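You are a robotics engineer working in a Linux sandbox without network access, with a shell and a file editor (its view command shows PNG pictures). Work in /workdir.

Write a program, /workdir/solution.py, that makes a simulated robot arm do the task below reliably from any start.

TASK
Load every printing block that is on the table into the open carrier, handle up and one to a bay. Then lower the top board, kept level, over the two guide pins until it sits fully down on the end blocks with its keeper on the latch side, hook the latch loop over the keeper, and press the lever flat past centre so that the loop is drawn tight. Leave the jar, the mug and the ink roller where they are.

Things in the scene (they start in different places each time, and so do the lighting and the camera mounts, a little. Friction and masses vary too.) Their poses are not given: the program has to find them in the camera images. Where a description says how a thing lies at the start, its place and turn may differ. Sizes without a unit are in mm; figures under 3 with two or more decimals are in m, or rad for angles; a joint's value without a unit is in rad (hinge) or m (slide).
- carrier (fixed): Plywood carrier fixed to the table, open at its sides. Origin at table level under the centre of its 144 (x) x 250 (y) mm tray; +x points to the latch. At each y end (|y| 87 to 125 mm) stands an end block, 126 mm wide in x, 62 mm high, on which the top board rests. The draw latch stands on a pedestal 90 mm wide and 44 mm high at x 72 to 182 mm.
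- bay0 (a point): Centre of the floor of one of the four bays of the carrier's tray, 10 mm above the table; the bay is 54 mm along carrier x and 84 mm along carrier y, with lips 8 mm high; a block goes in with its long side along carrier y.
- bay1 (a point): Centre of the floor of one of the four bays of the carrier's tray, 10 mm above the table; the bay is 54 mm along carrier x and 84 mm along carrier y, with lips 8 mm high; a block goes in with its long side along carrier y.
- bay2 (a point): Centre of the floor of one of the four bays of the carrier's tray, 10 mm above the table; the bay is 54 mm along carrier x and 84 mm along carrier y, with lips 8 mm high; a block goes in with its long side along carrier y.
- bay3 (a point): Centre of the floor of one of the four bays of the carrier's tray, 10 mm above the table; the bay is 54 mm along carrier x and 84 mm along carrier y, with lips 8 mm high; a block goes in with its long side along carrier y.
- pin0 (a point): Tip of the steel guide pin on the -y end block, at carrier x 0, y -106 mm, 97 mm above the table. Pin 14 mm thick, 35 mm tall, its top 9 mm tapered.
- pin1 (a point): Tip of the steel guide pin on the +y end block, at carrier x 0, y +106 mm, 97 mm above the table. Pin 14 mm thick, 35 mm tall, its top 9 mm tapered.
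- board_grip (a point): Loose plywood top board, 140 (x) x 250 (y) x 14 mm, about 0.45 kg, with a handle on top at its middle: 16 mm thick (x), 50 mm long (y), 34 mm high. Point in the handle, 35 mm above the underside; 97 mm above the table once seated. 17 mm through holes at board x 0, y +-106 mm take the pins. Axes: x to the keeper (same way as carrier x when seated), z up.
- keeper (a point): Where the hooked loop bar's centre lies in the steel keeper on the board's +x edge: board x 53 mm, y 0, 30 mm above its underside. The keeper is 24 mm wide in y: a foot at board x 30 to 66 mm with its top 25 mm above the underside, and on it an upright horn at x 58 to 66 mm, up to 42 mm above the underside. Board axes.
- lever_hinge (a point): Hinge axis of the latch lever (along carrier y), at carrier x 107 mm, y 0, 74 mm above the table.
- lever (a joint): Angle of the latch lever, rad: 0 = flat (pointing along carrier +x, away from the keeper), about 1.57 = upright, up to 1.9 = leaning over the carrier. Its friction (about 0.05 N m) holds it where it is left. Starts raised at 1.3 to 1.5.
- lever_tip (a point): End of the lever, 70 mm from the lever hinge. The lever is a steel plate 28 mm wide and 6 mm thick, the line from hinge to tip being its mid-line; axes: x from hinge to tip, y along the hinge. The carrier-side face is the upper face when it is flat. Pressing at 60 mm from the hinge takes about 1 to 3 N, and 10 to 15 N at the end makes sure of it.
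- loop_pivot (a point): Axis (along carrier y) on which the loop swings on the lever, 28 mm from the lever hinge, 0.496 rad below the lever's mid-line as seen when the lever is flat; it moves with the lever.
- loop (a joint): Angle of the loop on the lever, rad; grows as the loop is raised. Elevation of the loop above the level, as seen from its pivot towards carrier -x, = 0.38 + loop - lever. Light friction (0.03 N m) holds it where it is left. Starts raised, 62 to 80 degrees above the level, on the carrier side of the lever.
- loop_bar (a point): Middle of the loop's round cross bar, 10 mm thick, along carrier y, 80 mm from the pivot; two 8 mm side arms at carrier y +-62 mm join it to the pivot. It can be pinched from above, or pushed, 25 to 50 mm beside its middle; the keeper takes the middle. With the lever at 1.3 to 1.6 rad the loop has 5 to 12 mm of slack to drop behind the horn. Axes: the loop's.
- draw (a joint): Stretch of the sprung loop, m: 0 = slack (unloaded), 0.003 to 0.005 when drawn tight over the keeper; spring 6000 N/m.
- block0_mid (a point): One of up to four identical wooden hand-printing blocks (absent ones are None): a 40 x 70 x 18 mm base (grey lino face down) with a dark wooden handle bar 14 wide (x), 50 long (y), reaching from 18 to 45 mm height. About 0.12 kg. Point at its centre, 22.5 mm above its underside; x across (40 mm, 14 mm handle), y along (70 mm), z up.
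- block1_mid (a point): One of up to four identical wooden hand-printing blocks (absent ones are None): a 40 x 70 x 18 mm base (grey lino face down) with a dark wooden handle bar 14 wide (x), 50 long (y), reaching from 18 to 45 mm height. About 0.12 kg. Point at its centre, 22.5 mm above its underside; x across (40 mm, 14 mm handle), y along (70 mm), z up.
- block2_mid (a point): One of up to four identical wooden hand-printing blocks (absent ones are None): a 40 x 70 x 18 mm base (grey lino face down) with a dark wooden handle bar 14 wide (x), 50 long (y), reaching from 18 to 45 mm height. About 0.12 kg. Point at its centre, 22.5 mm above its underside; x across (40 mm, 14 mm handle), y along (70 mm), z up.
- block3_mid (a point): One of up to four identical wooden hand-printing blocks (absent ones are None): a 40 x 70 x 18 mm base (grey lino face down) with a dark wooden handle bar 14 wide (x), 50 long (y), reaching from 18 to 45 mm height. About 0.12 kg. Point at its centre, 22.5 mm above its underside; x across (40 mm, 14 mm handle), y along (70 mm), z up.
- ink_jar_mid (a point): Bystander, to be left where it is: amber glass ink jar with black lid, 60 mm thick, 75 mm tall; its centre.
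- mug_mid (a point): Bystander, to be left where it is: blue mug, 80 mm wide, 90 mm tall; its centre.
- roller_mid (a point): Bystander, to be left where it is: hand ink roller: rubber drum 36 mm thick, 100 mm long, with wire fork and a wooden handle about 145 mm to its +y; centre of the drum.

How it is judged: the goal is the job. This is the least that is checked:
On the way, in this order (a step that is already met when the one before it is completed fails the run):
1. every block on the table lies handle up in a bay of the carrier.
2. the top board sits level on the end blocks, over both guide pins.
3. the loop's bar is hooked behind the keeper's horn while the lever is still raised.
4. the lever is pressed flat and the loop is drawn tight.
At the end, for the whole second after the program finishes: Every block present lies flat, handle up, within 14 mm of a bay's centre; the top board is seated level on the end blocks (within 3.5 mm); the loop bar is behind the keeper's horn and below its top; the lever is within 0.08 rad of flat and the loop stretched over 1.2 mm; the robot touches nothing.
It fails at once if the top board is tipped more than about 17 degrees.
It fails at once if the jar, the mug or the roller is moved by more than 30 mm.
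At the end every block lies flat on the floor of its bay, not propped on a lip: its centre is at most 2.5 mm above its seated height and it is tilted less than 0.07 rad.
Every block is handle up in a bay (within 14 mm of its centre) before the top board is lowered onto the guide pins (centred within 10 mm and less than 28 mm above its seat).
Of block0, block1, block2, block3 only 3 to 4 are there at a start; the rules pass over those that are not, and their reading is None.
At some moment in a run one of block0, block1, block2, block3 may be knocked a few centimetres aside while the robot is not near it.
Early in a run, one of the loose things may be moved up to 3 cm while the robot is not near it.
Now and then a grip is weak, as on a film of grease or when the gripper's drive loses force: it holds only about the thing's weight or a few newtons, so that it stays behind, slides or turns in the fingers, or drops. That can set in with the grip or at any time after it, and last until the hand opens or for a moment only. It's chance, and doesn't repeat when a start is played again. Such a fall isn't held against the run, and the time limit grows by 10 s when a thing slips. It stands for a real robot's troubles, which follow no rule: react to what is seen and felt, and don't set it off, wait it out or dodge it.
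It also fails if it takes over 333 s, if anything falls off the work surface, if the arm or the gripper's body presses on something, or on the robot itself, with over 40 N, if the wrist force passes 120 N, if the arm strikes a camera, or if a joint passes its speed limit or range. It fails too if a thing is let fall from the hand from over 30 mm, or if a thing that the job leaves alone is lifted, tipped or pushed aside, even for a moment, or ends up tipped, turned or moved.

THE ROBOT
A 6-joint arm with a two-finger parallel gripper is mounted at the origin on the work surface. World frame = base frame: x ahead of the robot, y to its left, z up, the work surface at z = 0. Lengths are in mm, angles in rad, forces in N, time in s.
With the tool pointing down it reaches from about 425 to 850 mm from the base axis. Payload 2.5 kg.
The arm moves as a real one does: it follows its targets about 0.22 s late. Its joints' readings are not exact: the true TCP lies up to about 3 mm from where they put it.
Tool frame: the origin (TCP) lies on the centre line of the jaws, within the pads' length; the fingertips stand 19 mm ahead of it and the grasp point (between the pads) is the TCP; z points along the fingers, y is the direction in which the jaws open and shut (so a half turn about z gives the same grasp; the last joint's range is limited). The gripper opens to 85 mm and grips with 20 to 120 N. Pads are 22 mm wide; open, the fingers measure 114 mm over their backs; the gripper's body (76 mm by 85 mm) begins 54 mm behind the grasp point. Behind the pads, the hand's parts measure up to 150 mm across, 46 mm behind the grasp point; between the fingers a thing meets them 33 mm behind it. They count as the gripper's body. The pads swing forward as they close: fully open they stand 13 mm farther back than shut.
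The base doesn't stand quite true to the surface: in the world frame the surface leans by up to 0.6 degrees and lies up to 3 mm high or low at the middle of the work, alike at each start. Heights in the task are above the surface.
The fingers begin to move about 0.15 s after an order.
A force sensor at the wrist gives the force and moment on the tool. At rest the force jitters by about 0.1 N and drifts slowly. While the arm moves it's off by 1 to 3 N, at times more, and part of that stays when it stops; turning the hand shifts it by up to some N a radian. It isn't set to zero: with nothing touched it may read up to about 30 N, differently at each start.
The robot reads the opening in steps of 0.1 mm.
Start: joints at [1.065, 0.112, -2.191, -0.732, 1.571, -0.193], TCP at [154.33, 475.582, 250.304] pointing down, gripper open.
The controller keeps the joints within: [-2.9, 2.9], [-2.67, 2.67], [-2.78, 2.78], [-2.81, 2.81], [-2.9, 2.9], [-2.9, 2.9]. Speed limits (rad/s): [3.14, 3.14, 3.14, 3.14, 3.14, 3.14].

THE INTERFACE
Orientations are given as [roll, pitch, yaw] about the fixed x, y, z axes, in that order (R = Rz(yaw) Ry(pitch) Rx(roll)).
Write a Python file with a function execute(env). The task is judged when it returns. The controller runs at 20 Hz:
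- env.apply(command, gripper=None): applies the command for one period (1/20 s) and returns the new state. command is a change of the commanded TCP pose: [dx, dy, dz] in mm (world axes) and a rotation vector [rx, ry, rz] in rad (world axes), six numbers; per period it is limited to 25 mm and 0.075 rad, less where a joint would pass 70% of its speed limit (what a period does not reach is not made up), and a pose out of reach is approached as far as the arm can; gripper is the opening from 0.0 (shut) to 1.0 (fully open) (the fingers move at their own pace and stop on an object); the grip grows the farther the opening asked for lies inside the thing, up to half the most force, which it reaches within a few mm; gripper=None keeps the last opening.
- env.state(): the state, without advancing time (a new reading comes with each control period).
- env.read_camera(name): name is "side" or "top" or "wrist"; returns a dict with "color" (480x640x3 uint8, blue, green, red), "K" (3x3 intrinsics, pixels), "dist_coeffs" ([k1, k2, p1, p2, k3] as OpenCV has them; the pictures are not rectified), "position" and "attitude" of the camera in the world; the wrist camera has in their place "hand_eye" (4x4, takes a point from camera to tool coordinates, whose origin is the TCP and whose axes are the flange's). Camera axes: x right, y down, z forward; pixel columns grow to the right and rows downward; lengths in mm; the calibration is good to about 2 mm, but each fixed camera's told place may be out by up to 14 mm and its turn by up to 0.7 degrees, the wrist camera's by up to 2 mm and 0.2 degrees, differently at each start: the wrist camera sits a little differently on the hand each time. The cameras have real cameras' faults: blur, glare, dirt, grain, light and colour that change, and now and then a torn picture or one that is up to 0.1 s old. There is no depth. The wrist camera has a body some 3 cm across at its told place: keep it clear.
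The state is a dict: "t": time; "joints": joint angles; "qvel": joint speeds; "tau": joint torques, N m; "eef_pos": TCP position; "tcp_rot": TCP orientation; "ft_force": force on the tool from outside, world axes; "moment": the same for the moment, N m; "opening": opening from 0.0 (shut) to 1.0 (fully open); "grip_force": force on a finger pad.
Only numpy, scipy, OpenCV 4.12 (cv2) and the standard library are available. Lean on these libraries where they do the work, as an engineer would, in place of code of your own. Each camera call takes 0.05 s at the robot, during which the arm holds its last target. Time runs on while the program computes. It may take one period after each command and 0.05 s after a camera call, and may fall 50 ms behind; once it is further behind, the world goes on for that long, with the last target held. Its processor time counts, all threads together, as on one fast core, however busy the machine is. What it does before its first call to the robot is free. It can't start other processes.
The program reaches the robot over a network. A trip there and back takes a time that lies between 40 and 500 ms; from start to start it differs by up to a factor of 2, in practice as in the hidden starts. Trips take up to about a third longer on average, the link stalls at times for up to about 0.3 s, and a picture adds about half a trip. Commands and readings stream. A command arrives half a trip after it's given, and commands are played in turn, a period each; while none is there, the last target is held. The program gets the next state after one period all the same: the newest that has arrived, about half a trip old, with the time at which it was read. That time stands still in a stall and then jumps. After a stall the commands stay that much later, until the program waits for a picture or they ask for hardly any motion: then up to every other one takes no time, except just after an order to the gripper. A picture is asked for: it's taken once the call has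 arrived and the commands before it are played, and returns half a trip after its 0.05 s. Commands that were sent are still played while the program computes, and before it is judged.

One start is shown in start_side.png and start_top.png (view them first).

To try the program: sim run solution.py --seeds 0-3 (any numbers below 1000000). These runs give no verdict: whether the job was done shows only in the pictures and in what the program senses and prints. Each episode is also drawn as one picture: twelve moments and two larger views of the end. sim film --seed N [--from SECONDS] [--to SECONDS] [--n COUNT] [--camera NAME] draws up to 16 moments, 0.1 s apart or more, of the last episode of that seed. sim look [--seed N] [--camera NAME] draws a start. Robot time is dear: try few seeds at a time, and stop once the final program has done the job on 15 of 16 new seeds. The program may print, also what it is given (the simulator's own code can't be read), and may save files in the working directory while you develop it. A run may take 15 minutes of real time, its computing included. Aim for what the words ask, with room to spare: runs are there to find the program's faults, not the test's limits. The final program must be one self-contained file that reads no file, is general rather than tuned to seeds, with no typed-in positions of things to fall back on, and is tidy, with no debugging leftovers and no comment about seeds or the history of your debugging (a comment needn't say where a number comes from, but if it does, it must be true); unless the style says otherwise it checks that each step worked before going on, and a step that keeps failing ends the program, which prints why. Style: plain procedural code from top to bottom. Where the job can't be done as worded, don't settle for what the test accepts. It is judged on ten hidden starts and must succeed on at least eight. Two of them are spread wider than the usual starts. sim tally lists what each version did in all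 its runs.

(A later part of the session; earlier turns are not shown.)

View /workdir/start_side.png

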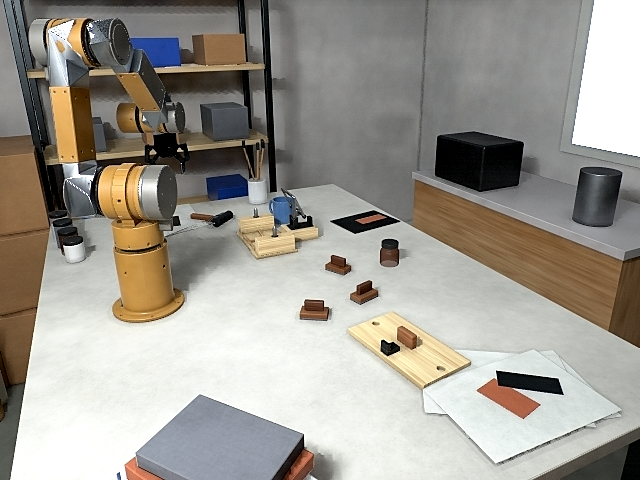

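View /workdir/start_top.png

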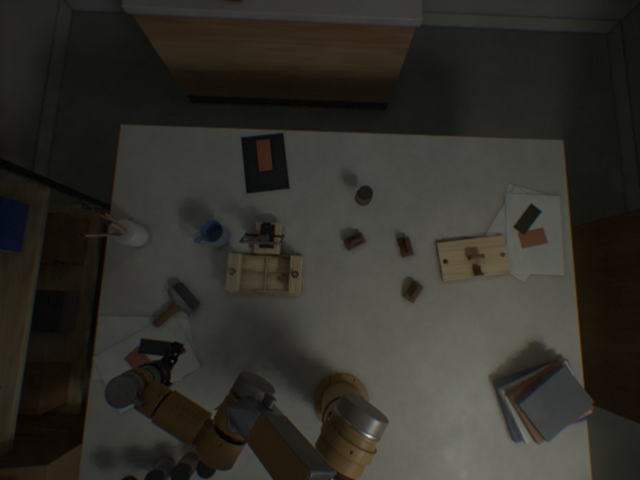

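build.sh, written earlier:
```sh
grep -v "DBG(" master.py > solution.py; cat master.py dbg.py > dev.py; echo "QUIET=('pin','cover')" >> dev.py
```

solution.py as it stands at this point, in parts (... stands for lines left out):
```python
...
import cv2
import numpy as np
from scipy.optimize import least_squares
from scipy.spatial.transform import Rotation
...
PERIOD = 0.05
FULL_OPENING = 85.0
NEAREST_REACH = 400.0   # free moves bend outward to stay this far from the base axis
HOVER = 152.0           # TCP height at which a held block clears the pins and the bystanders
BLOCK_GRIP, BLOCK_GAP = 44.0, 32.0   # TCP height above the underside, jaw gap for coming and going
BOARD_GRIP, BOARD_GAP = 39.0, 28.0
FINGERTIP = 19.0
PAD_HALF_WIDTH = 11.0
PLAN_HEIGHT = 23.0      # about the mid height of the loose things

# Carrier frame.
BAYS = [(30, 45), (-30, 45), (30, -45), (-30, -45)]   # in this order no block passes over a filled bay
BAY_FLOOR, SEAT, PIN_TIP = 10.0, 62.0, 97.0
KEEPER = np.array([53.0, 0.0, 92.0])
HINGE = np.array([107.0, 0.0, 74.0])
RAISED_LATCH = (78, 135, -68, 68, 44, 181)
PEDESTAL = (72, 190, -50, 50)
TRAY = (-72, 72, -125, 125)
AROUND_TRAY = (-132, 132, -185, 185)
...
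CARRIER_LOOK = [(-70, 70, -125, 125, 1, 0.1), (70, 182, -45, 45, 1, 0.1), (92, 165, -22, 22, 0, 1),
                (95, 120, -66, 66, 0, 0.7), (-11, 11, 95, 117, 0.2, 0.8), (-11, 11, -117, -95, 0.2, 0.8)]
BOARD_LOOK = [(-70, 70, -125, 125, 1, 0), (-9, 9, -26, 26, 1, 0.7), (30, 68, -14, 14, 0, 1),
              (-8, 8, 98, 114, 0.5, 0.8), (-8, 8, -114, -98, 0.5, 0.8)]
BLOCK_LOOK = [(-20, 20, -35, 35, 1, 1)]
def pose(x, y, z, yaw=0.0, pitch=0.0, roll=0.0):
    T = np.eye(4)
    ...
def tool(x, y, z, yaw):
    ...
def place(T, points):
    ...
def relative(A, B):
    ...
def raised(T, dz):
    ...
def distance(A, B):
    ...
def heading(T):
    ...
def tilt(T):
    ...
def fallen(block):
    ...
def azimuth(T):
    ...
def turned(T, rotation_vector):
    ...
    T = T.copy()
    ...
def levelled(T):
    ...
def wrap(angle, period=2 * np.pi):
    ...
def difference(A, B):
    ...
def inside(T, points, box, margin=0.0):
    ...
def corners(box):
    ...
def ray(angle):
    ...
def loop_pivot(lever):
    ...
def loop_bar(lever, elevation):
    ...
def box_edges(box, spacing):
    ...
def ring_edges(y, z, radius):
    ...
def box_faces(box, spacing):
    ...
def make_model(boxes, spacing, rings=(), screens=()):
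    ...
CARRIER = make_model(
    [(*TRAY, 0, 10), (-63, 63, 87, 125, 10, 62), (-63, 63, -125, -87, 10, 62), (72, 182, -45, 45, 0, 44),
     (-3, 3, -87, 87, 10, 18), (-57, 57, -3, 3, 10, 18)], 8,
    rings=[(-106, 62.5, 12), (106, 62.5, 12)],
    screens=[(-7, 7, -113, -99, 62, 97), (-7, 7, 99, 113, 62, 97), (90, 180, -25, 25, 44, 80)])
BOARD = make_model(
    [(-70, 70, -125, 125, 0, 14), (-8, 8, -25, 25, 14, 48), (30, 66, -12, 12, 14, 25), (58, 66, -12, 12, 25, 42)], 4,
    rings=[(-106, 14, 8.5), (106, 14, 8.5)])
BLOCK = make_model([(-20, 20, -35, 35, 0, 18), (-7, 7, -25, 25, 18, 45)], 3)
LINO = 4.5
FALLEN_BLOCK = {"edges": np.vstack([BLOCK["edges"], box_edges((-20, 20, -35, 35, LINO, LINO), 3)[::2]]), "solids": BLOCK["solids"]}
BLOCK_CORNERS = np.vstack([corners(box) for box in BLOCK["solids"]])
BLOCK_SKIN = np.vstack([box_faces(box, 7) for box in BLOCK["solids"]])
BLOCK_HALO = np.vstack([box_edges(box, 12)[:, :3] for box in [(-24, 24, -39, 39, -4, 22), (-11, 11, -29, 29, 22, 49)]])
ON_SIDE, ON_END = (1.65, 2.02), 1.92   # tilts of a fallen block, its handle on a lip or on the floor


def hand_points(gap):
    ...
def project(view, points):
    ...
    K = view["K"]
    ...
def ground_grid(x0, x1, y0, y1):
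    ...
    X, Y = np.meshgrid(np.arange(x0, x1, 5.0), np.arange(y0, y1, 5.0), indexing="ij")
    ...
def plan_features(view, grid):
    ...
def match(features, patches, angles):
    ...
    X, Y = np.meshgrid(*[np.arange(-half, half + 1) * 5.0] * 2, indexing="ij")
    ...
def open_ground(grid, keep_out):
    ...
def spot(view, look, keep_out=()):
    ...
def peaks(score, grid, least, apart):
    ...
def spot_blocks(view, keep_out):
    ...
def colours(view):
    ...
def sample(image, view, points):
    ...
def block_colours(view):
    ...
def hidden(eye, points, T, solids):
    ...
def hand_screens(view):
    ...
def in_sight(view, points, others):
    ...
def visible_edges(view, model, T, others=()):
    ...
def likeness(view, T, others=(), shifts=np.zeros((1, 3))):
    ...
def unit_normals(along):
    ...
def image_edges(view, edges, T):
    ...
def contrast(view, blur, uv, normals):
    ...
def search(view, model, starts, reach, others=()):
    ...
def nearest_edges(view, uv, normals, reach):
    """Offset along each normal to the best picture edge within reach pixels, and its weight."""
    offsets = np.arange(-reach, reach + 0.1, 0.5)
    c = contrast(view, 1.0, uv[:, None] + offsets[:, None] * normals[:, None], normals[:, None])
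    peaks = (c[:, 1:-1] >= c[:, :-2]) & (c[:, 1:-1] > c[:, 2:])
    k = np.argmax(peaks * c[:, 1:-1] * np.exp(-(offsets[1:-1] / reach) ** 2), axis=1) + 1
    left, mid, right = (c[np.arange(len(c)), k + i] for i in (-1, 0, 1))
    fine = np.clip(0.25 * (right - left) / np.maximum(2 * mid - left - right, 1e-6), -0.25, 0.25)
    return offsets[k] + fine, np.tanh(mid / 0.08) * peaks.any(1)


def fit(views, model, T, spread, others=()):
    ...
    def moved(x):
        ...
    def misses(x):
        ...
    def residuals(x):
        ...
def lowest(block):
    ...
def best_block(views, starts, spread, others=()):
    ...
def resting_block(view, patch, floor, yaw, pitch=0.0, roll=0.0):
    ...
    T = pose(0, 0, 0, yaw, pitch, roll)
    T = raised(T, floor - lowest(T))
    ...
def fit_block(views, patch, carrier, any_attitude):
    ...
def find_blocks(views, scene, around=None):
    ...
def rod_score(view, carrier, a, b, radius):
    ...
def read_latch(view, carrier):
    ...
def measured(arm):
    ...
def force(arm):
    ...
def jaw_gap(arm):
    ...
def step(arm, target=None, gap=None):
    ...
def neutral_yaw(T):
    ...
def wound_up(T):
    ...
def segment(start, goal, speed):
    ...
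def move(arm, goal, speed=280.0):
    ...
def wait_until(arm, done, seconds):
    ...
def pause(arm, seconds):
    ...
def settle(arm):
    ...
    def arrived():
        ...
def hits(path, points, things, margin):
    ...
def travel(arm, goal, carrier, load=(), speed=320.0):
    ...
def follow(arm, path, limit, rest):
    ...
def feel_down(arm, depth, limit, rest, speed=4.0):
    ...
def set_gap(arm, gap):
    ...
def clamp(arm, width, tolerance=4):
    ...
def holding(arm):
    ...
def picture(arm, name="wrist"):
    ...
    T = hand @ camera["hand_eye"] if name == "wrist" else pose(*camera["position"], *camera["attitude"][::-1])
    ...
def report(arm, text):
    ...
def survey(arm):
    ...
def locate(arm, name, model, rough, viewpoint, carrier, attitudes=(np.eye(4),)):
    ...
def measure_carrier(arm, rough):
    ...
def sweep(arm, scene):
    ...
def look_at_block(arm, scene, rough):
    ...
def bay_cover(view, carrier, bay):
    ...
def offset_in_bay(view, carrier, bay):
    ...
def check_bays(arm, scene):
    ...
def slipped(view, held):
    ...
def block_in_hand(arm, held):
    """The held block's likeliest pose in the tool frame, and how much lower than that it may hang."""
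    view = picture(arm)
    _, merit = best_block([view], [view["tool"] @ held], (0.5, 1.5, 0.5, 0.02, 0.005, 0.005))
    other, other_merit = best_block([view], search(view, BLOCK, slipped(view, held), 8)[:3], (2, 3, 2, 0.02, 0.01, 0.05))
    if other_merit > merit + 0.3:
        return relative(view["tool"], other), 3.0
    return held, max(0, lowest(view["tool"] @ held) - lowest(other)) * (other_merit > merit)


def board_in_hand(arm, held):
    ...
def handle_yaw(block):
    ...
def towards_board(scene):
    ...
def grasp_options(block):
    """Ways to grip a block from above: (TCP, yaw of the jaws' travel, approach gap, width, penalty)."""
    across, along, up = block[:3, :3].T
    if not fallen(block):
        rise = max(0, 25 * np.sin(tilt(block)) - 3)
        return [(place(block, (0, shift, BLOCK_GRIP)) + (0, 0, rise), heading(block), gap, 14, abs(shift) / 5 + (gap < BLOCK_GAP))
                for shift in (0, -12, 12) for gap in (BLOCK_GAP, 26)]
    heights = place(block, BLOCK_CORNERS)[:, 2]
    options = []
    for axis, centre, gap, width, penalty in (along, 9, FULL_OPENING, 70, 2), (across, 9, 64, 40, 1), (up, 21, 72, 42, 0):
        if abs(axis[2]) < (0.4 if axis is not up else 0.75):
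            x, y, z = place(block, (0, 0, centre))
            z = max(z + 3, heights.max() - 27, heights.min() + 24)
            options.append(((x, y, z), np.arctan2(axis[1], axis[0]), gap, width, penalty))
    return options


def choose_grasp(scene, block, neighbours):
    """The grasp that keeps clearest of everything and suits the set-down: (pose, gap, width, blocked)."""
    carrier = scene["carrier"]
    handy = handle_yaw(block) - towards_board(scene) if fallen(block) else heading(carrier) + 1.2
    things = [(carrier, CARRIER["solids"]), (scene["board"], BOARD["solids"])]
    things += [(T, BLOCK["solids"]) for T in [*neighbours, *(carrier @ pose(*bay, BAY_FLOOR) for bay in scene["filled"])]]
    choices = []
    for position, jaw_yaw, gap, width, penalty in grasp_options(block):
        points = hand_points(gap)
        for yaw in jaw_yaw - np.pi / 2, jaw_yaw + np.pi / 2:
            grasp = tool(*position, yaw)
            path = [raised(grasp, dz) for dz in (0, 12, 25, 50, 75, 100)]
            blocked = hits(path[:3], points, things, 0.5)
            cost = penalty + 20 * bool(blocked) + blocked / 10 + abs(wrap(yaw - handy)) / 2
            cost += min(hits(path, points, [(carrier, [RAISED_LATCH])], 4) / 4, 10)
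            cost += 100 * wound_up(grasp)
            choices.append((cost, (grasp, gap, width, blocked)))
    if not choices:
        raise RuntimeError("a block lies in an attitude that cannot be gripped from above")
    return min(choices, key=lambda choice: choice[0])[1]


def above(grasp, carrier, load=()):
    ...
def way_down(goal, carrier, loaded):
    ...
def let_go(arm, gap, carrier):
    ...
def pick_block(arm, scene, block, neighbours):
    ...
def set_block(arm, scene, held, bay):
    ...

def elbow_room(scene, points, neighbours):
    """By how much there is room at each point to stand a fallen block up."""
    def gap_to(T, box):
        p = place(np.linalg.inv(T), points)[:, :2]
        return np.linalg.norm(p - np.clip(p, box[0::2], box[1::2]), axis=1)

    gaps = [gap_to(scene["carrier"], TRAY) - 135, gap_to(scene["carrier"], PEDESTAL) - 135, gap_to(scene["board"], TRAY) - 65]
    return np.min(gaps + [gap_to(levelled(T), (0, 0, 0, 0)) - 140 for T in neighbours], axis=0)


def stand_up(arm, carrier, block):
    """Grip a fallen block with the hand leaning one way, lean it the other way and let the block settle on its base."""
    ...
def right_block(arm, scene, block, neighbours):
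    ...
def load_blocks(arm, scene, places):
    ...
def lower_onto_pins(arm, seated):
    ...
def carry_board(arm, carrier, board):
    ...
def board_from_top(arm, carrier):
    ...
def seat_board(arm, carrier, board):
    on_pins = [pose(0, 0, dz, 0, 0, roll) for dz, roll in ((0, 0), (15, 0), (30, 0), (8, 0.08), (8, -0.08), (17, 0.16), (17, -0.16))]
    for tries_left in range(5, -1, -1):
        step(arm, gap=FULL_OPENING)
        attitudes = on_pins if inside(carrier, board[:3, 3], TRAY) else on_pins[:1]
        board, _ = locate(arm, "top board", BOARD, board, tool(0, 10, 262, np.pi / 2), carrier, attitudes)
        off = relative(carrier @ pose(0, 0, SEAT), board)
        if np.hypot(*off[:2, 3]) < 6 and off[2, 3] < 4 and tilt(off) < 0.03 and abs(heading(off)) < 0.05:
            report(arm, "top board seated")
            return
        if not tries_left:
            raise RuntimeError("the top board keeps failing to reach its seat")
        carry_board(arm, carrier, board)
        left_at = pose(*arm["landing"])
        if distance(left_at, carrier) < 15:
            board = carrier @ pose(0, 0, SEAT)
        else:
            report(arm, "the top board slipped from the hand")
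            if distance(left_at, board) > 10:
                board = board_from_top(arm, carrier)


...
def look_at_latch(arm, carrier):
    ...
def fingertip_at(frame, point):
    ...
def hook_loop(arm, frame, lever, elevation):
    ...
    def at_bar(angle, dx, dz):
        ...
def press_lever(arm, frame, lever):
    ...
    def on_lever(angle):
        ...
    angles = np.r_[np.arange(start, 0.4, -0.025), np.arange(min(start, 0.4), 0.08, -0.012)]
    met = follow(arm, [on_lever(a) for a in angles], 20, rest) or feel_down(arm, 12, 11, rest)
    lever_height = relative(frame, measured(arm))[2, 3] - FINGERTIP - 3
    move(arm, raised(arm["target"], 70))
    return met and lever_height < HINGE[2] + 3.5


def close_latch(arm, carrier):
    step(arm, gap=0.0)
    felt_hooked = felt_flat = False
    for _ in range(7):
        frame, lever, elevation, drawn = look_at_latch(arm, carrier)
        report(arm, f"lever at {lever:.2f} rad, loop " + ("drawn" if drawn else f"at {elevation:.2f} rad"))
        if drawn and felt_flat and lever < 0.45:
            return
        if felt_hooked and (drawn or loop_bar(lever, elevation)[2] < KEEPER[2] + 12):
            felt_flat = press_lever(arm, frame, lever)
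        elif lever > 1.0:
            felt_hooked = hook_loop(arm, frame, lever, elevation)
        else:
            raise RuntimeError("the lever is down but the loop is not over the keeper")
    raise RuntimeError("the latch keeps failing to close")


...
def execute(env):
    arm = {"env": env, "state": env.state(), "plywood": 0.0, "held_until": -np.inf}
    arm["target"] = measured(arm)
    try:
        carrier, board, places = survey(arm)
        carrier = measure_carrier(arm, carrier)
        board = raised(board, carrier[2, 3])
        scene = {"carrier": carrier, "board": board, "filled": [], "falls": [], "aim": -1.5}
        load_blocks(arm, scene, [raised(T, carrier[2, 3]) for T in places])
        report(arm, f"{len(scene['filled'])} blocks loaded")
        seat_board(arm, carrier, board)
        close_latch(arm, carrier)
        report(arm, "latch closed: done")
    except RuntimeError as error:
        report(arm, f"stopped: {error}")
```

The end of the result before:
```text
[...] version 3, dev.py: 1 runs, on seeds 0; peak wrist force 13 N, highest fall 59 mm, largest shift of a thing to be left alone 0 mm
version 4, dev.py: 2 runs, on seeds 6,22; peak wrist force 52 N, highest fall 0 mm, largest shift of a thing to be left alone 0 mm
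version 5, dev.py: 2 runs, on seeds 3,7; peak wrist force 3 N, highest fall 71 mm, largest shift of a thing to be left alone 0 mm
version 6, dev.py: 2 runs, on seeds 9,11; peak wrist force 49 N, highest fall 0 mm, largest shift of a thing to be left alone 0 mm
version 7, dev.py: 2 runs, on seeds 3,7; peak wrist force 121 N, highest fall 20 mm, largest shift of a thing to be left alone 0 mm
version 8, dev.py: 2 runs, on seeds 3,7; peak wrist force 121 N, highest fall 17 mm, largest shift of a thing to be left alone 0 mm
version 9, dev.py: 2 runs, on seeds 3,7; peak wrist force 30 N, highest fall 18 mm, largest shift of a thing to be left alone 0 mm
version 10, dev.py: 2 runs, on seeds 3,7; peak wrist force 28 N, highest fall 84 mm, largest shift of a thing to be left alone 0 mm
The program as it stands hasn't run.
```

```bash
cd /workdir && python3 - <<'E'
s=open('master.py').read()
def rep(a,b):
    global s
    assert s.count(a)==1,a
    s=s.replace(a,b)
rep('''FALLEN_BLOCK = {"edges": np.vstack([BLOCK["edges"], box_edges((-20, 20, -35, 35, LINO, LINO), 3)[::2]]), "solids": BLOCK["solids"]}''',
'''FALLEN_BLOCK = {**BLOCK, "edges": np.vstack([BLOCK["edges"], box_edges((-20, 20, -35, 35, LINO, LINO), 3)[::2]])}''')
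rep("LINO = 4.5\n","LINO = 4.5   # thickness of the grey layer under the base\n")
rep('''    other, other_merit = best_block([view], search(view, BLOCK, slipped(view, held), 8)[:3], (2, 3, 2, 0.02, 0.01, 0.05))''',
'''    starts = search(view, BLOCK, slipped(view, held), 8)[:3]
    other, other_merit = best_block([view], starts, (2, 3, 2, 0.02, 0.01, 0.05))''')
rep('''        return [(place(block, (0, shift, BLOCK_GRIP)) + (0, 0, rise), heading(block), gap, 14, abs(shift) / 5 + (gap < BLOCK_GAP))
                for shift in (0, -12, 12) for gap in (BLOCK_GAP, 26)]''',
'''        return [(place(block, (0, shift, BLOCK_GRIP)) + (0, 0, rise), heading(block), gap, 14, abs(shift) / 5 + penalty)
                for shift in (0, -12, 12) for gap, penalty in ((BLOCK_GAP, 0), (26, 1))]''')
rep('''    for axis, centre, gap, width, penalty in (along, 9, FULL_OPENING, 70, 2), (across, 9, 64, 40, 1), (up, 21, 72, 42, 0):''',
'''    ways = (along, 9, FULL_OPENING, 70, 2), (across, 9, 64, 40, 1), (up, 21, 72, 42, 0)
    for axis, centre, gap, width, penalty in ways:''')
rep('''    things += [(T, BLOCK["solids"]) for T in [*neighbours, *(carrier @ pose(*bay, BAY_FLOOR) for bay in scene["filled"])]]''',
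'''    loaded = [carrier @ pose(*bay, BAY_FLOOR) for bay in scene["filled"]]
    things += [(T, BLOCK["solids"]) for T in [*neighbours, *loaded]]''')
rep('''    gaps = [gap_to(scene["carrier"], TRAY) - 135, gap_to(scene["carrier"], PEDESTAL) - 135, gap_to(scene["board"], TRAY) - 65]''',
'''    gaps = [gap_to(scene["carrier"], box) - 135 for box in (TRAY, PEDESTAL)] + [gap_to(scene["board"], TRAY) - 65]''')
rep('''    on_pins = [pose(0, 0, dz, 0, 0, roll) for dz, roll in ((0, 0), (15, 0), (30, 0), (8, 0.08), (8, -0.08), (17, 0.16), (17, -0.16))]''',
'''    """Carry the board to the pins until it is seen to sit level on the end blocks."""
    on_pins = [pose(0, 0, dz) for dz in (0, 15, 30)]
    on_pins += [pose(0, 0, 106 * abs(roll), roll=roll) for roll in (0.08, -0.08, 0.16, -0.16)]''')
rep('''def close_latch(arm, carrier):
''','''def close_latch(arm, carrier):
    """Hook the loop, then press the lever; each step must be both felt and seen before the next."""
''')
rep('''"aim": -1.5}''','''"aim": FIRST_AIM}''')
rep('''PLAN_HEIGHT = 23.0 ''','''FIRST_AIM = -1.5        # where across its bay the first block is aimed, along carrier x
PLAN_HEIGHT = 23.0 ''')
rep('''    peaks = (c[:, 1:-1] >= c[:, :-2]) & (c[:, 1:-1] > c[:, 2:])
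    k = np.argmax(peaks * c''','''    crests = (c[:, 1:-1] >= c[:, :-2]) & (c[:, 1:-1] > c[:, 2:])
    k = np.argmax(crests * c''')
rep("* peaks.any(1)","* crests.any(1)")
open('master.py','w').write(s)
E
sh build.sh; awk 'length>120{print FILENAME": "FNR": "length}' solution.py; python3 -m pyflakes solution.py 2>&1 | head; python3 - <<'E'
import ast,re
s=open('/workdir/solution.py').read()
t=ast.parse(s)
names=set()
for n in t.body:
    if isinstance(n,ast.FunctionDef): names.add(n.name)
    if isinstance(n,ast.Assign):
        for x in ast.walk(n.targets[0]):
            if isinstance(x,ast.Name): names.add(x.id)
print([n for n in names if len(re.findall(r'\b'+n+r'\b',s))<2])
E
sim run dev.py --seeds 100-103 > o1.txt 2>&1; grep -E " s  |seed|saved|Error|Trace" o1.txt
```

```text
['execute']
seed 100: ran (168.84 s, 6.29 s of it while the program computed)
      32.9 s  block set in the bay at (30, 45)
      53.6 s  block set in the bay at (-30, 45)
      75.4 s  block set in the bay at (30, -45)
      85.2 s  a block did not reach its bay
     103.9 s  block set in the bay at (-30, -45)
     106.2 s  4 blocks loaded
     139.6 s  top board seated
     143.6 s  lever at 1.44 rad, loop at 1.23 rad
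     155.6 s  lever at 1.44 rad, loop at -0.05 rad
     167.1 s  lever at -0.04 rad, loop drawn
     167.1 s  latch closed: done
    saved 79637.0
seed 101: ran (153.16 s, 5.63 s of it while the program computed)
      28.3 s  block set in the bay at (30, 45)
      49.0 s  block set in the bay at (-30, 45)
      72.5 s  block set in the bay at (30, -45)
      91.4 s  3 blocks loaded
     124.4 s  top board seated
     128.2 s  lever at 1.42 rad, loop at 1.32 rad
     140.4 s  lever at 1.36 rad, loop at -0.05 rad
     151.4 s  lever at -0.04 rad, loop drawn
     151.4 s  latch closed: done
    saved 62818.0
seed 102: ran (154.12 s, 4.47 s of it while the program computed)
      32.9 s  block set in the bay at (30, 45)
      54.6 s  block set in the bay at (-30, 45)
      75.8 s  block set in the bay at (30, -45)
      91.2 s  3 blocks loaded
     125.5 s  top board seated
     129.6 s  lever at 1.44 rad, loop at 1.17 rad
     141.0 s  lever at 1.36 rad, loop at -0.05 rad
     152.4 s  lever at -0.04 rad, loop drawn
     152.4 s  latch closed: done
    saved 64827.0
seed 103: ran (178.02 s, 6.5 s of it while the program computed)
      29.9 s  block set in the bay at (30, 45)
      54.2 s  block set in the bay at (-30, 45)
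      78.4 s  block set in the bay at (30, -45)
     113.0 s  block set in the bay at (-30, -45)
     115.4 s  4 blocks loaded
     149.0 s  top board seated
     152.9 s  lever at 1.48 rad, loop at 1.09 rad
     164.5 s  lever at 1.44 rad, loop at -0.05 rad
     176.3 s  lever at -0.04 rad, loop drawn
     176.3 s  latch closed: done
    saved 70284.0
seed 100 drawn, picture: /workdir/pics/film_24_100.png
seed 101 drawn, picture: /workdir/pics/film_24_101.png
seed 102 drawn, picture: /workdir/pics/film_24_102.png
seed 103 drawn, picture: /workdir/pics/film_24_103.png
```

View /workdir/pics/film_24_101.png

```bash
cd /workdir && sim tally | tail -3; grep -vE " s  " o1.txt | cut -c1-220 | head -150
```

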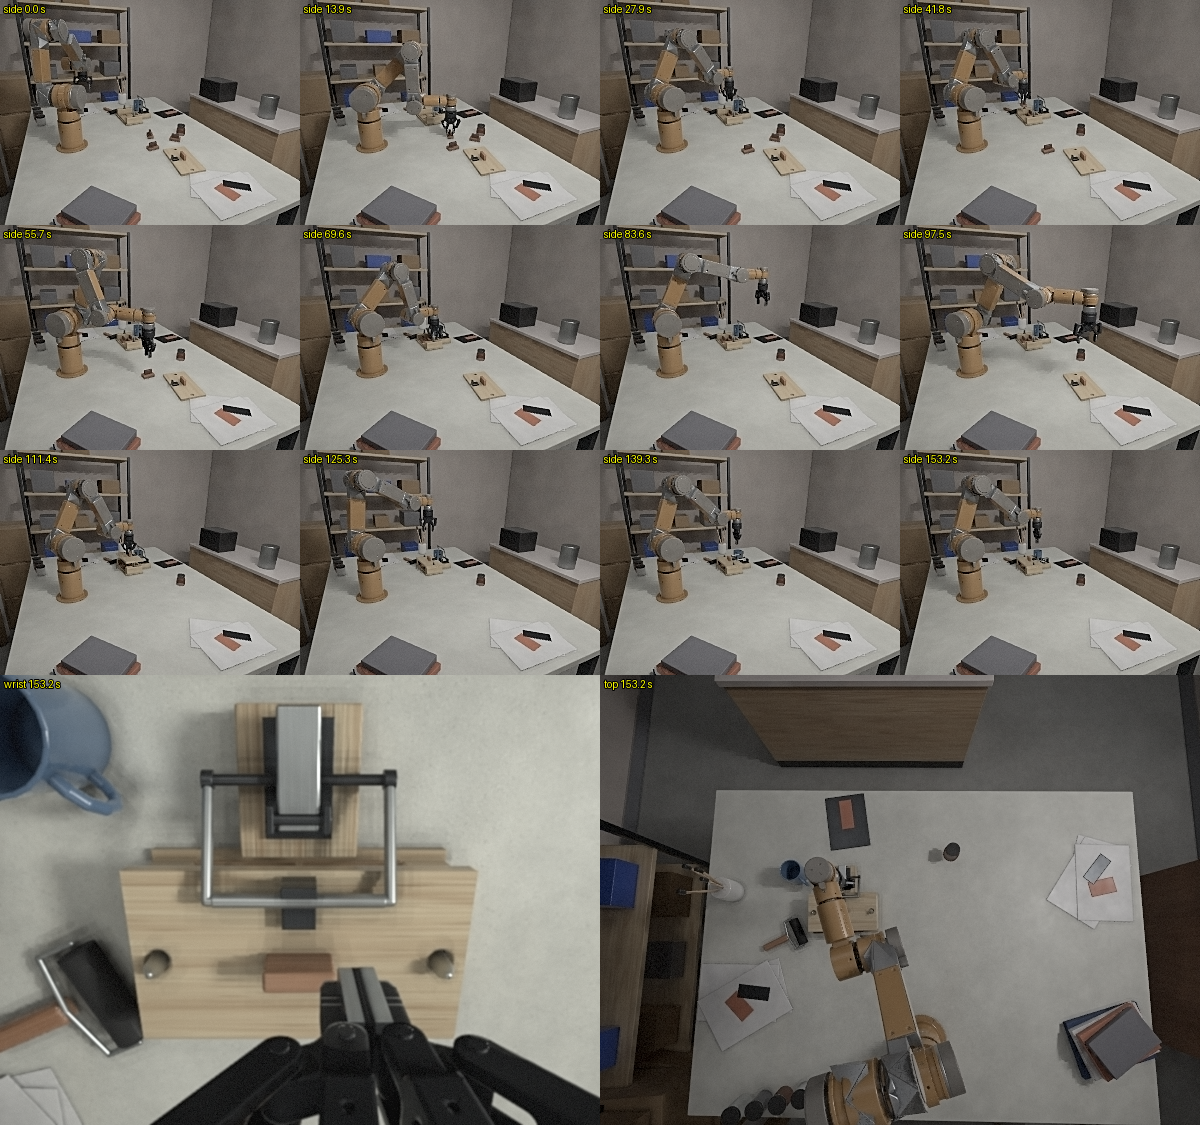

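```text
version 10, dev.py: 2 runs, on seeds 3,7; peak wrist force 28 N, highest fall 84 mm, largest shift of a thing to be left alone 0 mm
version 11, dev.py: 4 runs, on seeds 100-103; peak wrist force 47 N, highest fall 69 mm, largest shift of a thing to be left alone 0 mm
The program as it stands hasn't run.
seed 100: ran (168.84 s, 6.29 s of it while the program computed)
  peaks (forces smoothed over 0.04 s; joint_speed as a share of its limit): {'wrist_N': 29.97, 'joint_speed': 0.31}
  printed:
       7.1 carrier [1] [541.42  85.54   3.46  -8.62   0.03  -0.01] 0.65
       9.4 carrier [2] [541.65  85.97   3.79  -8.66   0.04  -0.07] 0.62
       12.7 found [3] [ 584.7  -131.93    3.83  171.55   -0.09    0.06] 1.28
       14.9 found [4] [ 585.   -120.33    1.58  172.56   -0.01   -0.03] 1.07
       14.9 grasp  [ 585.01 -120.35   45.58   82.56    0.    180.  ] 32.0 14 0
       22.6 in_hand [5] [574.61 106.93 110.07 171.32   0.02  15.24] 0.0 0.98 [ 0.57 19.3   2.07 -0.02  0.02 15.23]
       28.5 set  -5.97 [ 0.02 -1.12  1.66]
       32.9 bay [6] [577.54 129.12  13.61  -8.38  -0.13   0.03] 1.21 [-1.01  3.06 -0.18  0.28 -0.13  0.03] 0.9 0.03
       36.9 found [7] [ 645.52 -175.6     1.01  117.11   -0.04    0.06] 1.5
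       36.9 found [7] [ 603.49 -265.78    0.31   75.09    0.04    0.08] 1.53
       36.9 grasp  [ 603.55 -265.77   44.31  -14.91    0.    180.  ] 32.0 14 0
       45.3 in_hand [8] [518.08 134.16 103.67 171.41  -0.16  -1.86] 1.11 1.11 [ 0.43  0.82 -4.26  0.07 -0.16 -1.86]
       50.1 set  -1.94 [-2.07 -0.39  6.97]
       53.6 bay [9] [519.66 135.78  13.68  -8.33  -0.08   0.07] 1.43 [ 0.76  0.93 -0.11  0.33 -0.08  0.07] 1.0 0.0
       57.6 found [10] [ 645.9  -179.36    0.35  115.54   -0.08   -0.05] 1.57
       57.6 grasp  [ 645.89 -179.43   44.35   25.54    0.    180.  ] 32.0 14 0
       65.7 in_hand [11] [564.06  37.19 105.12 171.56   0.12  -1.83] 1.28 1.34 [ 0.49 -0.11 -2.88  0.21  0.12 -1.83]
       71.0 set  -2.69 [-2.13 -0.28  6.17]
       75.4 bay [12] [563.43  37.29  13.89  -8.54  -0.12   0.03] 1.17 [-1.14  0.15  0.1   0.11 -0.12  0.03] 0.94 0.06
       78.8 found [13] [ 407.14 -255.61    0.74    0.94   -0.04    0.02] 1.44
       78.8 grasp  [ 407.11 -255.63   44.74   90.94    0.    180.  ] 32.0 14 0
       87.7 found [14] [ 425.74 -189.23    1.92   -3.23   -0.12    0.02] 1.07
       87.7 grasp  [ 425.65 -189.24   45.92   86.77    0.    180.  ] 32.0 14 0
       95.3 in_hand [15] [503.93  38.95 105.3  171.2    0.13  -1.51] 0.75 1.15 [ 0.19  7.21 -2.69 -0.14  0.13 -1.5 ]
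       100.5 set  -4.74 [-3.21 -0.64  7.59]
       103.9 bay [16] [505.54  45.98  14.32  -9.1   -0.08  -0.01] 1.56 [ 0.32  0.03  0.53 -0.45 -0.08 -0.01] 1.0 0.0
       112.0 top board [18] [ 455.4  -425.36    4.38  169.4    -0.06    0.05] 0.73
       112.0 off  [  -8.31 -518.48  -61.41  178.06   -0.06    0.05]
       124.6 in_hand [19] [540.82  83.01 122.14  -8.58  -0.05  -0.08] 0.58 [-0.35 -3.08 -1.64  0.08 -0.05 -0.08]
       135.8 short  0.82
       139.6 top board [20] [543.31  85.76  66.75  -8.57  -0.07   0.78] 0.68
       139.6 off  [ 1.67  0.05  0.96  0.09 -0.07  0.78]
       143.6 latch [21] [540.3   89.12   3.93  -8.66   0.     0.  ] 1.44 1.23 False 0.71 0.51 [-1.81  2.91 62.28 -0.01  0.07  0.37]
       153.1 hook  True 91.27 [-3.84  0.14  5.71]
       155.6 latch [22] [541.66  88.88   3.8   -8.66   0.     0.  ] 1.44 -0.05 False 0.65 0.51 [-0.43  2.88 62.03  0.06  0.    0.41]
       164.2 press  True 73.35 [-10.34  -0.28   9.94]
       167.1 latch [23] [541.79  88.83   3.78  -8.66   0.     0.  ] -0.04 0.39 True 0.66 0.51 [-0.29  2.85 61.97  0.04 -0.15  0.41]
    saved 79637.0
seed 101: ran (153.16 s, 5.63 s of it while the program computed)
  peaks (forces smoothed over 0.04 s; joint_speed as a share of its limit): {'wrist_N': 27.14, 'joint_speed': 0.32}
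  printed:
       6.1 carrier [1] [470.14 290.21   4.67   2.87  -0.03  -0.06] 0.69
       8.1 carrier [2] [470.07 290.58   4.48   2.81  -0.03  -0.08] 0.62
       11.9 found [3] [496.53 -68.6   -0.32 165.5    0.01   0.04] 1.67
       11.9 found [3] [503.25 -41.45   2.78 165.85   0.02  -0.  ] 0.79
       11.9 grasp  [496.53 -68.57  43.68  75.5    0.   180.  ] 32.0 14 0
       19.4 in_hand [4] [ 498.    336.11  107.06 -176.77    0.06   -0.73] 1.43 1.51 [-0.12  0.84 -0.94  0.42  0.06 -0.73]
       24.1 set  -3.15 [-2.04 -1.68  7.04]
       28.3 bay [5] [498.12 339.51  14.26   3.58  -0.19  -0.02] 1.49 [ 0.41  2.5  -0.22  0.77 -0.19 -0.02] 0.98 0.0
       33.0 found [6] [ 627.14 -172.85    0.64   47.9     0.04   -0.07] 1.65
       33.0 grasp  [ 627.12 -172.8    44.64  -42.1     0.    180.  ] 32.0 14 0
       41.8 in_hand [7] [ 437.84  334.09  107.64 -176.86    0.23   -2.16] 1.22 1.27 [ 0.06 -0.01 -0.37  0.33  0.23 -2.16]
       45.7 set  -1.58 [-2.87 -1.65  7.08]
       49.0 bay [8] [437.34 334.5   14.44   3.04  -0.09   0.04] 1.67 [-0.54  0.48 -0.03  0.23 -0.09  0.04] 1.0 0.0
       53.0 found [9] [ 400.7  -242.45    1.37   95.7     0.06   -0.04] 1.4
       55.0 found [10] [ 399.42 -242.07    0.88   94.82   -0.09   -0.09] 1.54
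       55.0 grasp  [ 399.35 -242.15   44.88    4.82    0.    180.  ] 32.0 14 0
       63.0 in_hand [11] [ 501.8   247.75  105.39 -176.94   -0.21   -2.78] 1.33 1.45 [ 0.4  -0.62 -2.61  0.25 -0.22 -2.79]
       68.1 set  -2.06 [-1.73 -0.62  7.81]
       72.5 bay [12] [502.77 247.8   14.79   3.26  -0.22   0.07] 1.46 [ 0.56  0.67  0.32  0.45 -0.22  0.07] 0.97 0.0
       84.2 found [16] [ 708.35 -107.64    4.4    77.59   -0.01    0.  ] 0.86
       97.3 top board [19] [ 540.97 -404.81    3.57  173.73   -0.18   -0.02] 0.73
       97.3 off  [  36.66 -698.03  -62.9   170.91   -0.18   -0.02]
       109.8 in_hand [20] [470.22 288.76 123.75   3.04  -0.05  -0.18] 0.59 [ 0.09 -1.85 -0.72  0.23 -0.06 -0.19]
       121.1 short  0.79
       124.4 top board [21] [471.42 290.76  68.04   2.87  -0.1    1.06] 0.7
       124.4 off  [ 1.35  0.11  1.57  0.06 -0.1   1.06]
       128.2 latch [22] [469.03 292.91   4.34   2.81   0.     0.  ] 1.42 1.32 False 0.71 0.66 [-0.93  2.38 61.73 -0.07 -0.15  0.6 ]
       138.0 hook  True 91.72 [-3.82 -1.47  6.31]
       140.4 latch [23] [468.95 292.99   4.44   2.81   0.     0.  ] 1.36 -0.05 False 0.78 0.59 [-1.01  2.46 61.93 -0.12  0.08  0.66]
       148.7 press  True 73.65 [-9.55 -3.37  9.88]
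       151.4 latch [24] [469.08 292.96   4.43   2.81   0.     0.  ] -0.04 0.39 True 0.74 0.6 [-0.88  2.43 61.9  -0.11  0.07  0.64]
    saved 62818.0
seed 102: ran (154.12 s, 4.47 s of it while the program computed)
  peaks (forces smoothed over 0.04 s; joint_speed as a share of its limit): {'wrist_N': 47.39, 'joint_speed': 0.34}
  printed:
       6.2 carrier [1] [410.68 276.93   2.78  -4.71   0.02  -0.04] 0.68
       8.5 carrier [2] [410.46 277.39   2.96  -4.67   0.01   0.01] 0.62
       14.1 found [3] [ 350.84 -268.77   -1.42    7.27    0.11   -0.01] 1.27
       14.1 grasp  [ 350.92 -268.75   42.58  -82.73    0.   -180.  ] 32.0 14 0
       23.9 in_hand [4] [443.22 318.6  109.95 175.67   0.01  11.63] 1.25 1.11 [ 0.7   1.26  1.96  0.34  0.01 11.64]
       28.3 set  -2.45 [-2.6  -1.83  7.57]
       32.9 bay [5] [444.03 319.88  12.69  -3.88  -0.18   0.09] 1.25 [ 0.    0.08 -0.28  0.79 -0.18  0.09] 0.76 0.0
       38.0 found [6] [714.   -70.43  -0.01   1.49  -0.03  -0.01] 1.54
       38.0 grasp  [713.98 -70.42  43.99  91.49   0.   180.  ] 32.0 14 0
       47.6 in_hand [7] [383.45 321.73  98.8  175.63  -0.07  15.72] 0.0 0.0 [ 0.52  3.03 -9.21  0.3  -0.07 15.73]
       51.1 set  -0.71 [-2.65 -1.96  7.11]
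       54.6 bay [8] [383.9  327.26  12.55  -4.06  -0.06  -0.02] 1.42 [-0.53  2.55 -0.42  0.6  -0.06 -0.02] 0.96 0.0
       58.2 found [9] [497.04  55.06   0.14 102.88  -0.02   0.06] 1.16
       58.2 grasp  [497.09  55.06  44.14  12.88   0.   180.  ] 32.0 14 0
       67.1 in_hand [10] [430.71 224.4   93.95 175.44  -0.06  15.71] 0.0 0.0 [  5.5    6.12 -14.06   0.1   -0.06  15.71]
       71.3 set  -1.87 [-3.62 -0.5   7.47]
       75.8 bay [11] [436.92 229.16  12.69  -4.22  -0.27   0.08] 1.35 [ 0.3  -0.92 -0.27  0.45 -0.27  0.08] 0.94 0.0
       87.6 found [15] [309.5  468.4    3.   157.82  -0.01  -0.  ] 0.81
       97.0 top board [17] [ 546.44 -249.6     1.17  174.12   -0.16    0.  ] 0.7
       97.0 off  [ 178.42 -514.18  -63.8   178.79   -0.16    0.  ]
       109.9 in_hand [18] [409.91 275.75 122.55  -4.42  -0.04   0.02] 0.54 [-0.4  -1.69 -0.42  0.24 -0.04  0.03]
       121.5 short  -0.07
       125.5 top board [19] [412.09 277.74  65.26  -4.6   -0.06   0.93] 0.71
       125.5 off  [ 1.6   0.49  0.3   0.07 -0.06  0.93]
       129.6 latch [20] [411.26 278.58   2.56  -4.67   0.     0.  ] 1.44 1.17 False 0.66 0.46 [ 0.7   1.25 61.2   0.03  0.59  0.69]
       138.3 hook  True 93.51 [-4.37 -1.99  7.41]
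       141.0 latch [21] [411.69 278.66   2.5   -4.67   0.     0.  ] 1.36 -0.05 False 0.7 0.53 [ 1.12  1.36 61.07 -0.03  0.08  0.57]
       148.9 press  True 75.59 [-8.98 -3.22  9.27]
       152.4 latch [22] [411.81 278.56   2.52  -4.67   0.     0.  ] -0.04 0.39 True 0.7 0.52 [ 1.26  1.27 61.11 -0.    0.    0.58]
    saved 64827.0
seed 103: ran (178.02 s, 6.5 s of it while the program computed)
  peaks (forces smoothed over 0.04 s; joint_speed as a share of its limit): {'wrist_N': 37.65, 'joint_speed': 0.35}
  printed:
       5.9 carrier [1] [406.73 273.66   5.05   9.45  -0.04  -0.05] 0.67
       8.1 carrier [2] [406.39 273.71   4.9    9.44  -0.06  -0.05] 0.62
       12.0 found [3] [688.36 -86.32   2.81  32.51  -0.02   0.03] 1.35
       12.0 grasp  [688.36 -86.34  46.81 122.51   0.   180.  ] 32.0 14 0
       20.5 in_hand [4] [ 429.19  323.28  102.93 -170.33    0.02   -3.44] 1.21 1.38 [-0.62 -0.13 -5.08  0.24  0.02 -3.44]
       25.5 set  0.04 [-2.56 -1.56  7.01]
       29.9 bay [5] [429.73 326.65  15.4    8.88  -0.21  -0.03] 1.35 [ 1.7   3.4   0.49 -0.56 -0.21 -0.03] 1.0 0.0
       33.5 found [6] [ 410.46 -128.67    0.23  140.58   -0.     -0.01] 1.45
       33.5 found [6] [ 507.11 -130.03    4.62   29.42   -0.     -0.01] 0.71
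       37.0 found [7] [ 406.74 -128.45    0.35  140.3    -0.11   -0.  ] 1.52
       37.0 found [7] [ 512.23 -143.29    0.76   29.44   -0.11    0.01] 1.12
       37.0 grasp  [ 406.81 -128.51   44.35   50.3     0.    180.  ] 32.0 14 0
       45.1 in_hand [8] [ 369.82  315.59  108.45 -170.22    0.22  -11.96] 1.15 1.25 [ -0.8   -2.3    0.45   0.34   0.23 -11.95]
       50.4 set  -2.7 [-1.5  -1.69  6.9 ]
       54.2 bay [9] [368.94 315.05  14.68   9.94  -0.12  -0.03] 1.24 [-0.17  1.92 -0.22  0.51 -0.12 -0.03] 1.0 0.0
       58.4 found [10] [ 408.77 -270.24    0.7   146.7     0.15    0.  ] 1.32
       60.4 found [11] [ 408.22 -270.12    0.83  146.37   -0.05    0.01] 1.53
       60.4 grasp  [ 408.26 -270.14   44.83   56.37    0.    180.  ] 32.0 14 0
       68.8 in_hand [12] [ 443.65  234.68  104.73 -170.55   -0.08   -2.34] 1.3 1.44 [-0.37 -0.37 -3.28  0.01 -0.08 -2.34]
       73.9 set  -2.38 [-0.76 -1.46  6.81]
       78.4 bay [13] [442.99 234.23  15.17  10.    -0.13   0.03] 1.38 [-0.38  0.05  0.26  0.56 -0.13  0.03] 1.0 0.0
       82.3 found [14] [ 516.98 -146.62    4.68   30.21   -0.1    -0.  ] 1.04
       85.3 found [15] [ 509.31 -141.11    3.39   28.85    0.      0.05] 1.46
       88.0 found [16] [ 512.07 -144.08    3.45   29.46    0.03    0.01] 1.23
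       95.3 found [18] [ 511.5  -139.79    0.57   29.61   -0.08   -0.05] 1.29
       95.3 grasp  [ 511.42 -139.78   44.57  -60.39    0.    180.  ] 32.0 14 0
       104.6 in_hand [19] [ 385.26  222.32  106.59 -170.42    0.11   -3.24] 1.07 1.16 [-0.74  2.26 -1.42  0.14  0.11 -3.23]
       109.2 set  -2.74 [-3.41 -0.98  7.14]
       113.0 bay [20] [383.98 224.45  15.15   9.36  -0.12  -0.04] 1.28 [-0.18  0.08  0.24 -0.07 -0.12 -0.04] 0.99 0.0
       121.3 top board [22] [ 427.47 -444.28    5.2   179.01    0.01   -0.02] 0.67
       121.3 off  [ -96.93 -711.73  -61.71  169.57    0.01   -0.02]
       133.9 in_hand [23] [407.64 270.78 122.14   9.87  -0.06  -0.67] 0.55 [ 0.77 -3.04 -2.76  0.44 -0.05 -0.67]
       145.3 short  -0.11
       149.0 top board [24] [407.9  273.84  67.43   9.54  -0.06  -0.08] 0.64
       149.0 off  [ 1.51 -0.11  0.52  0.1  -0.06 -0.08]
       152.9 latch [25] [404.95 274.46   4.57   9.44   0.     0.  ] 1.48 1.09 False 0.67 0.5 [-1.3   0.98 61.34  0.   -0.19  0.01]
       161.9 hook  True 91.51 [-3.66 -2.25  6.56]
       164.5 latch [26] [405.16 274.67   4.81   9.44   0.     0.  ] 1.44 -0.05 False 0.61 0.53 [-1.06  1.15 61.8   0.02 -0.51  0.17]
```

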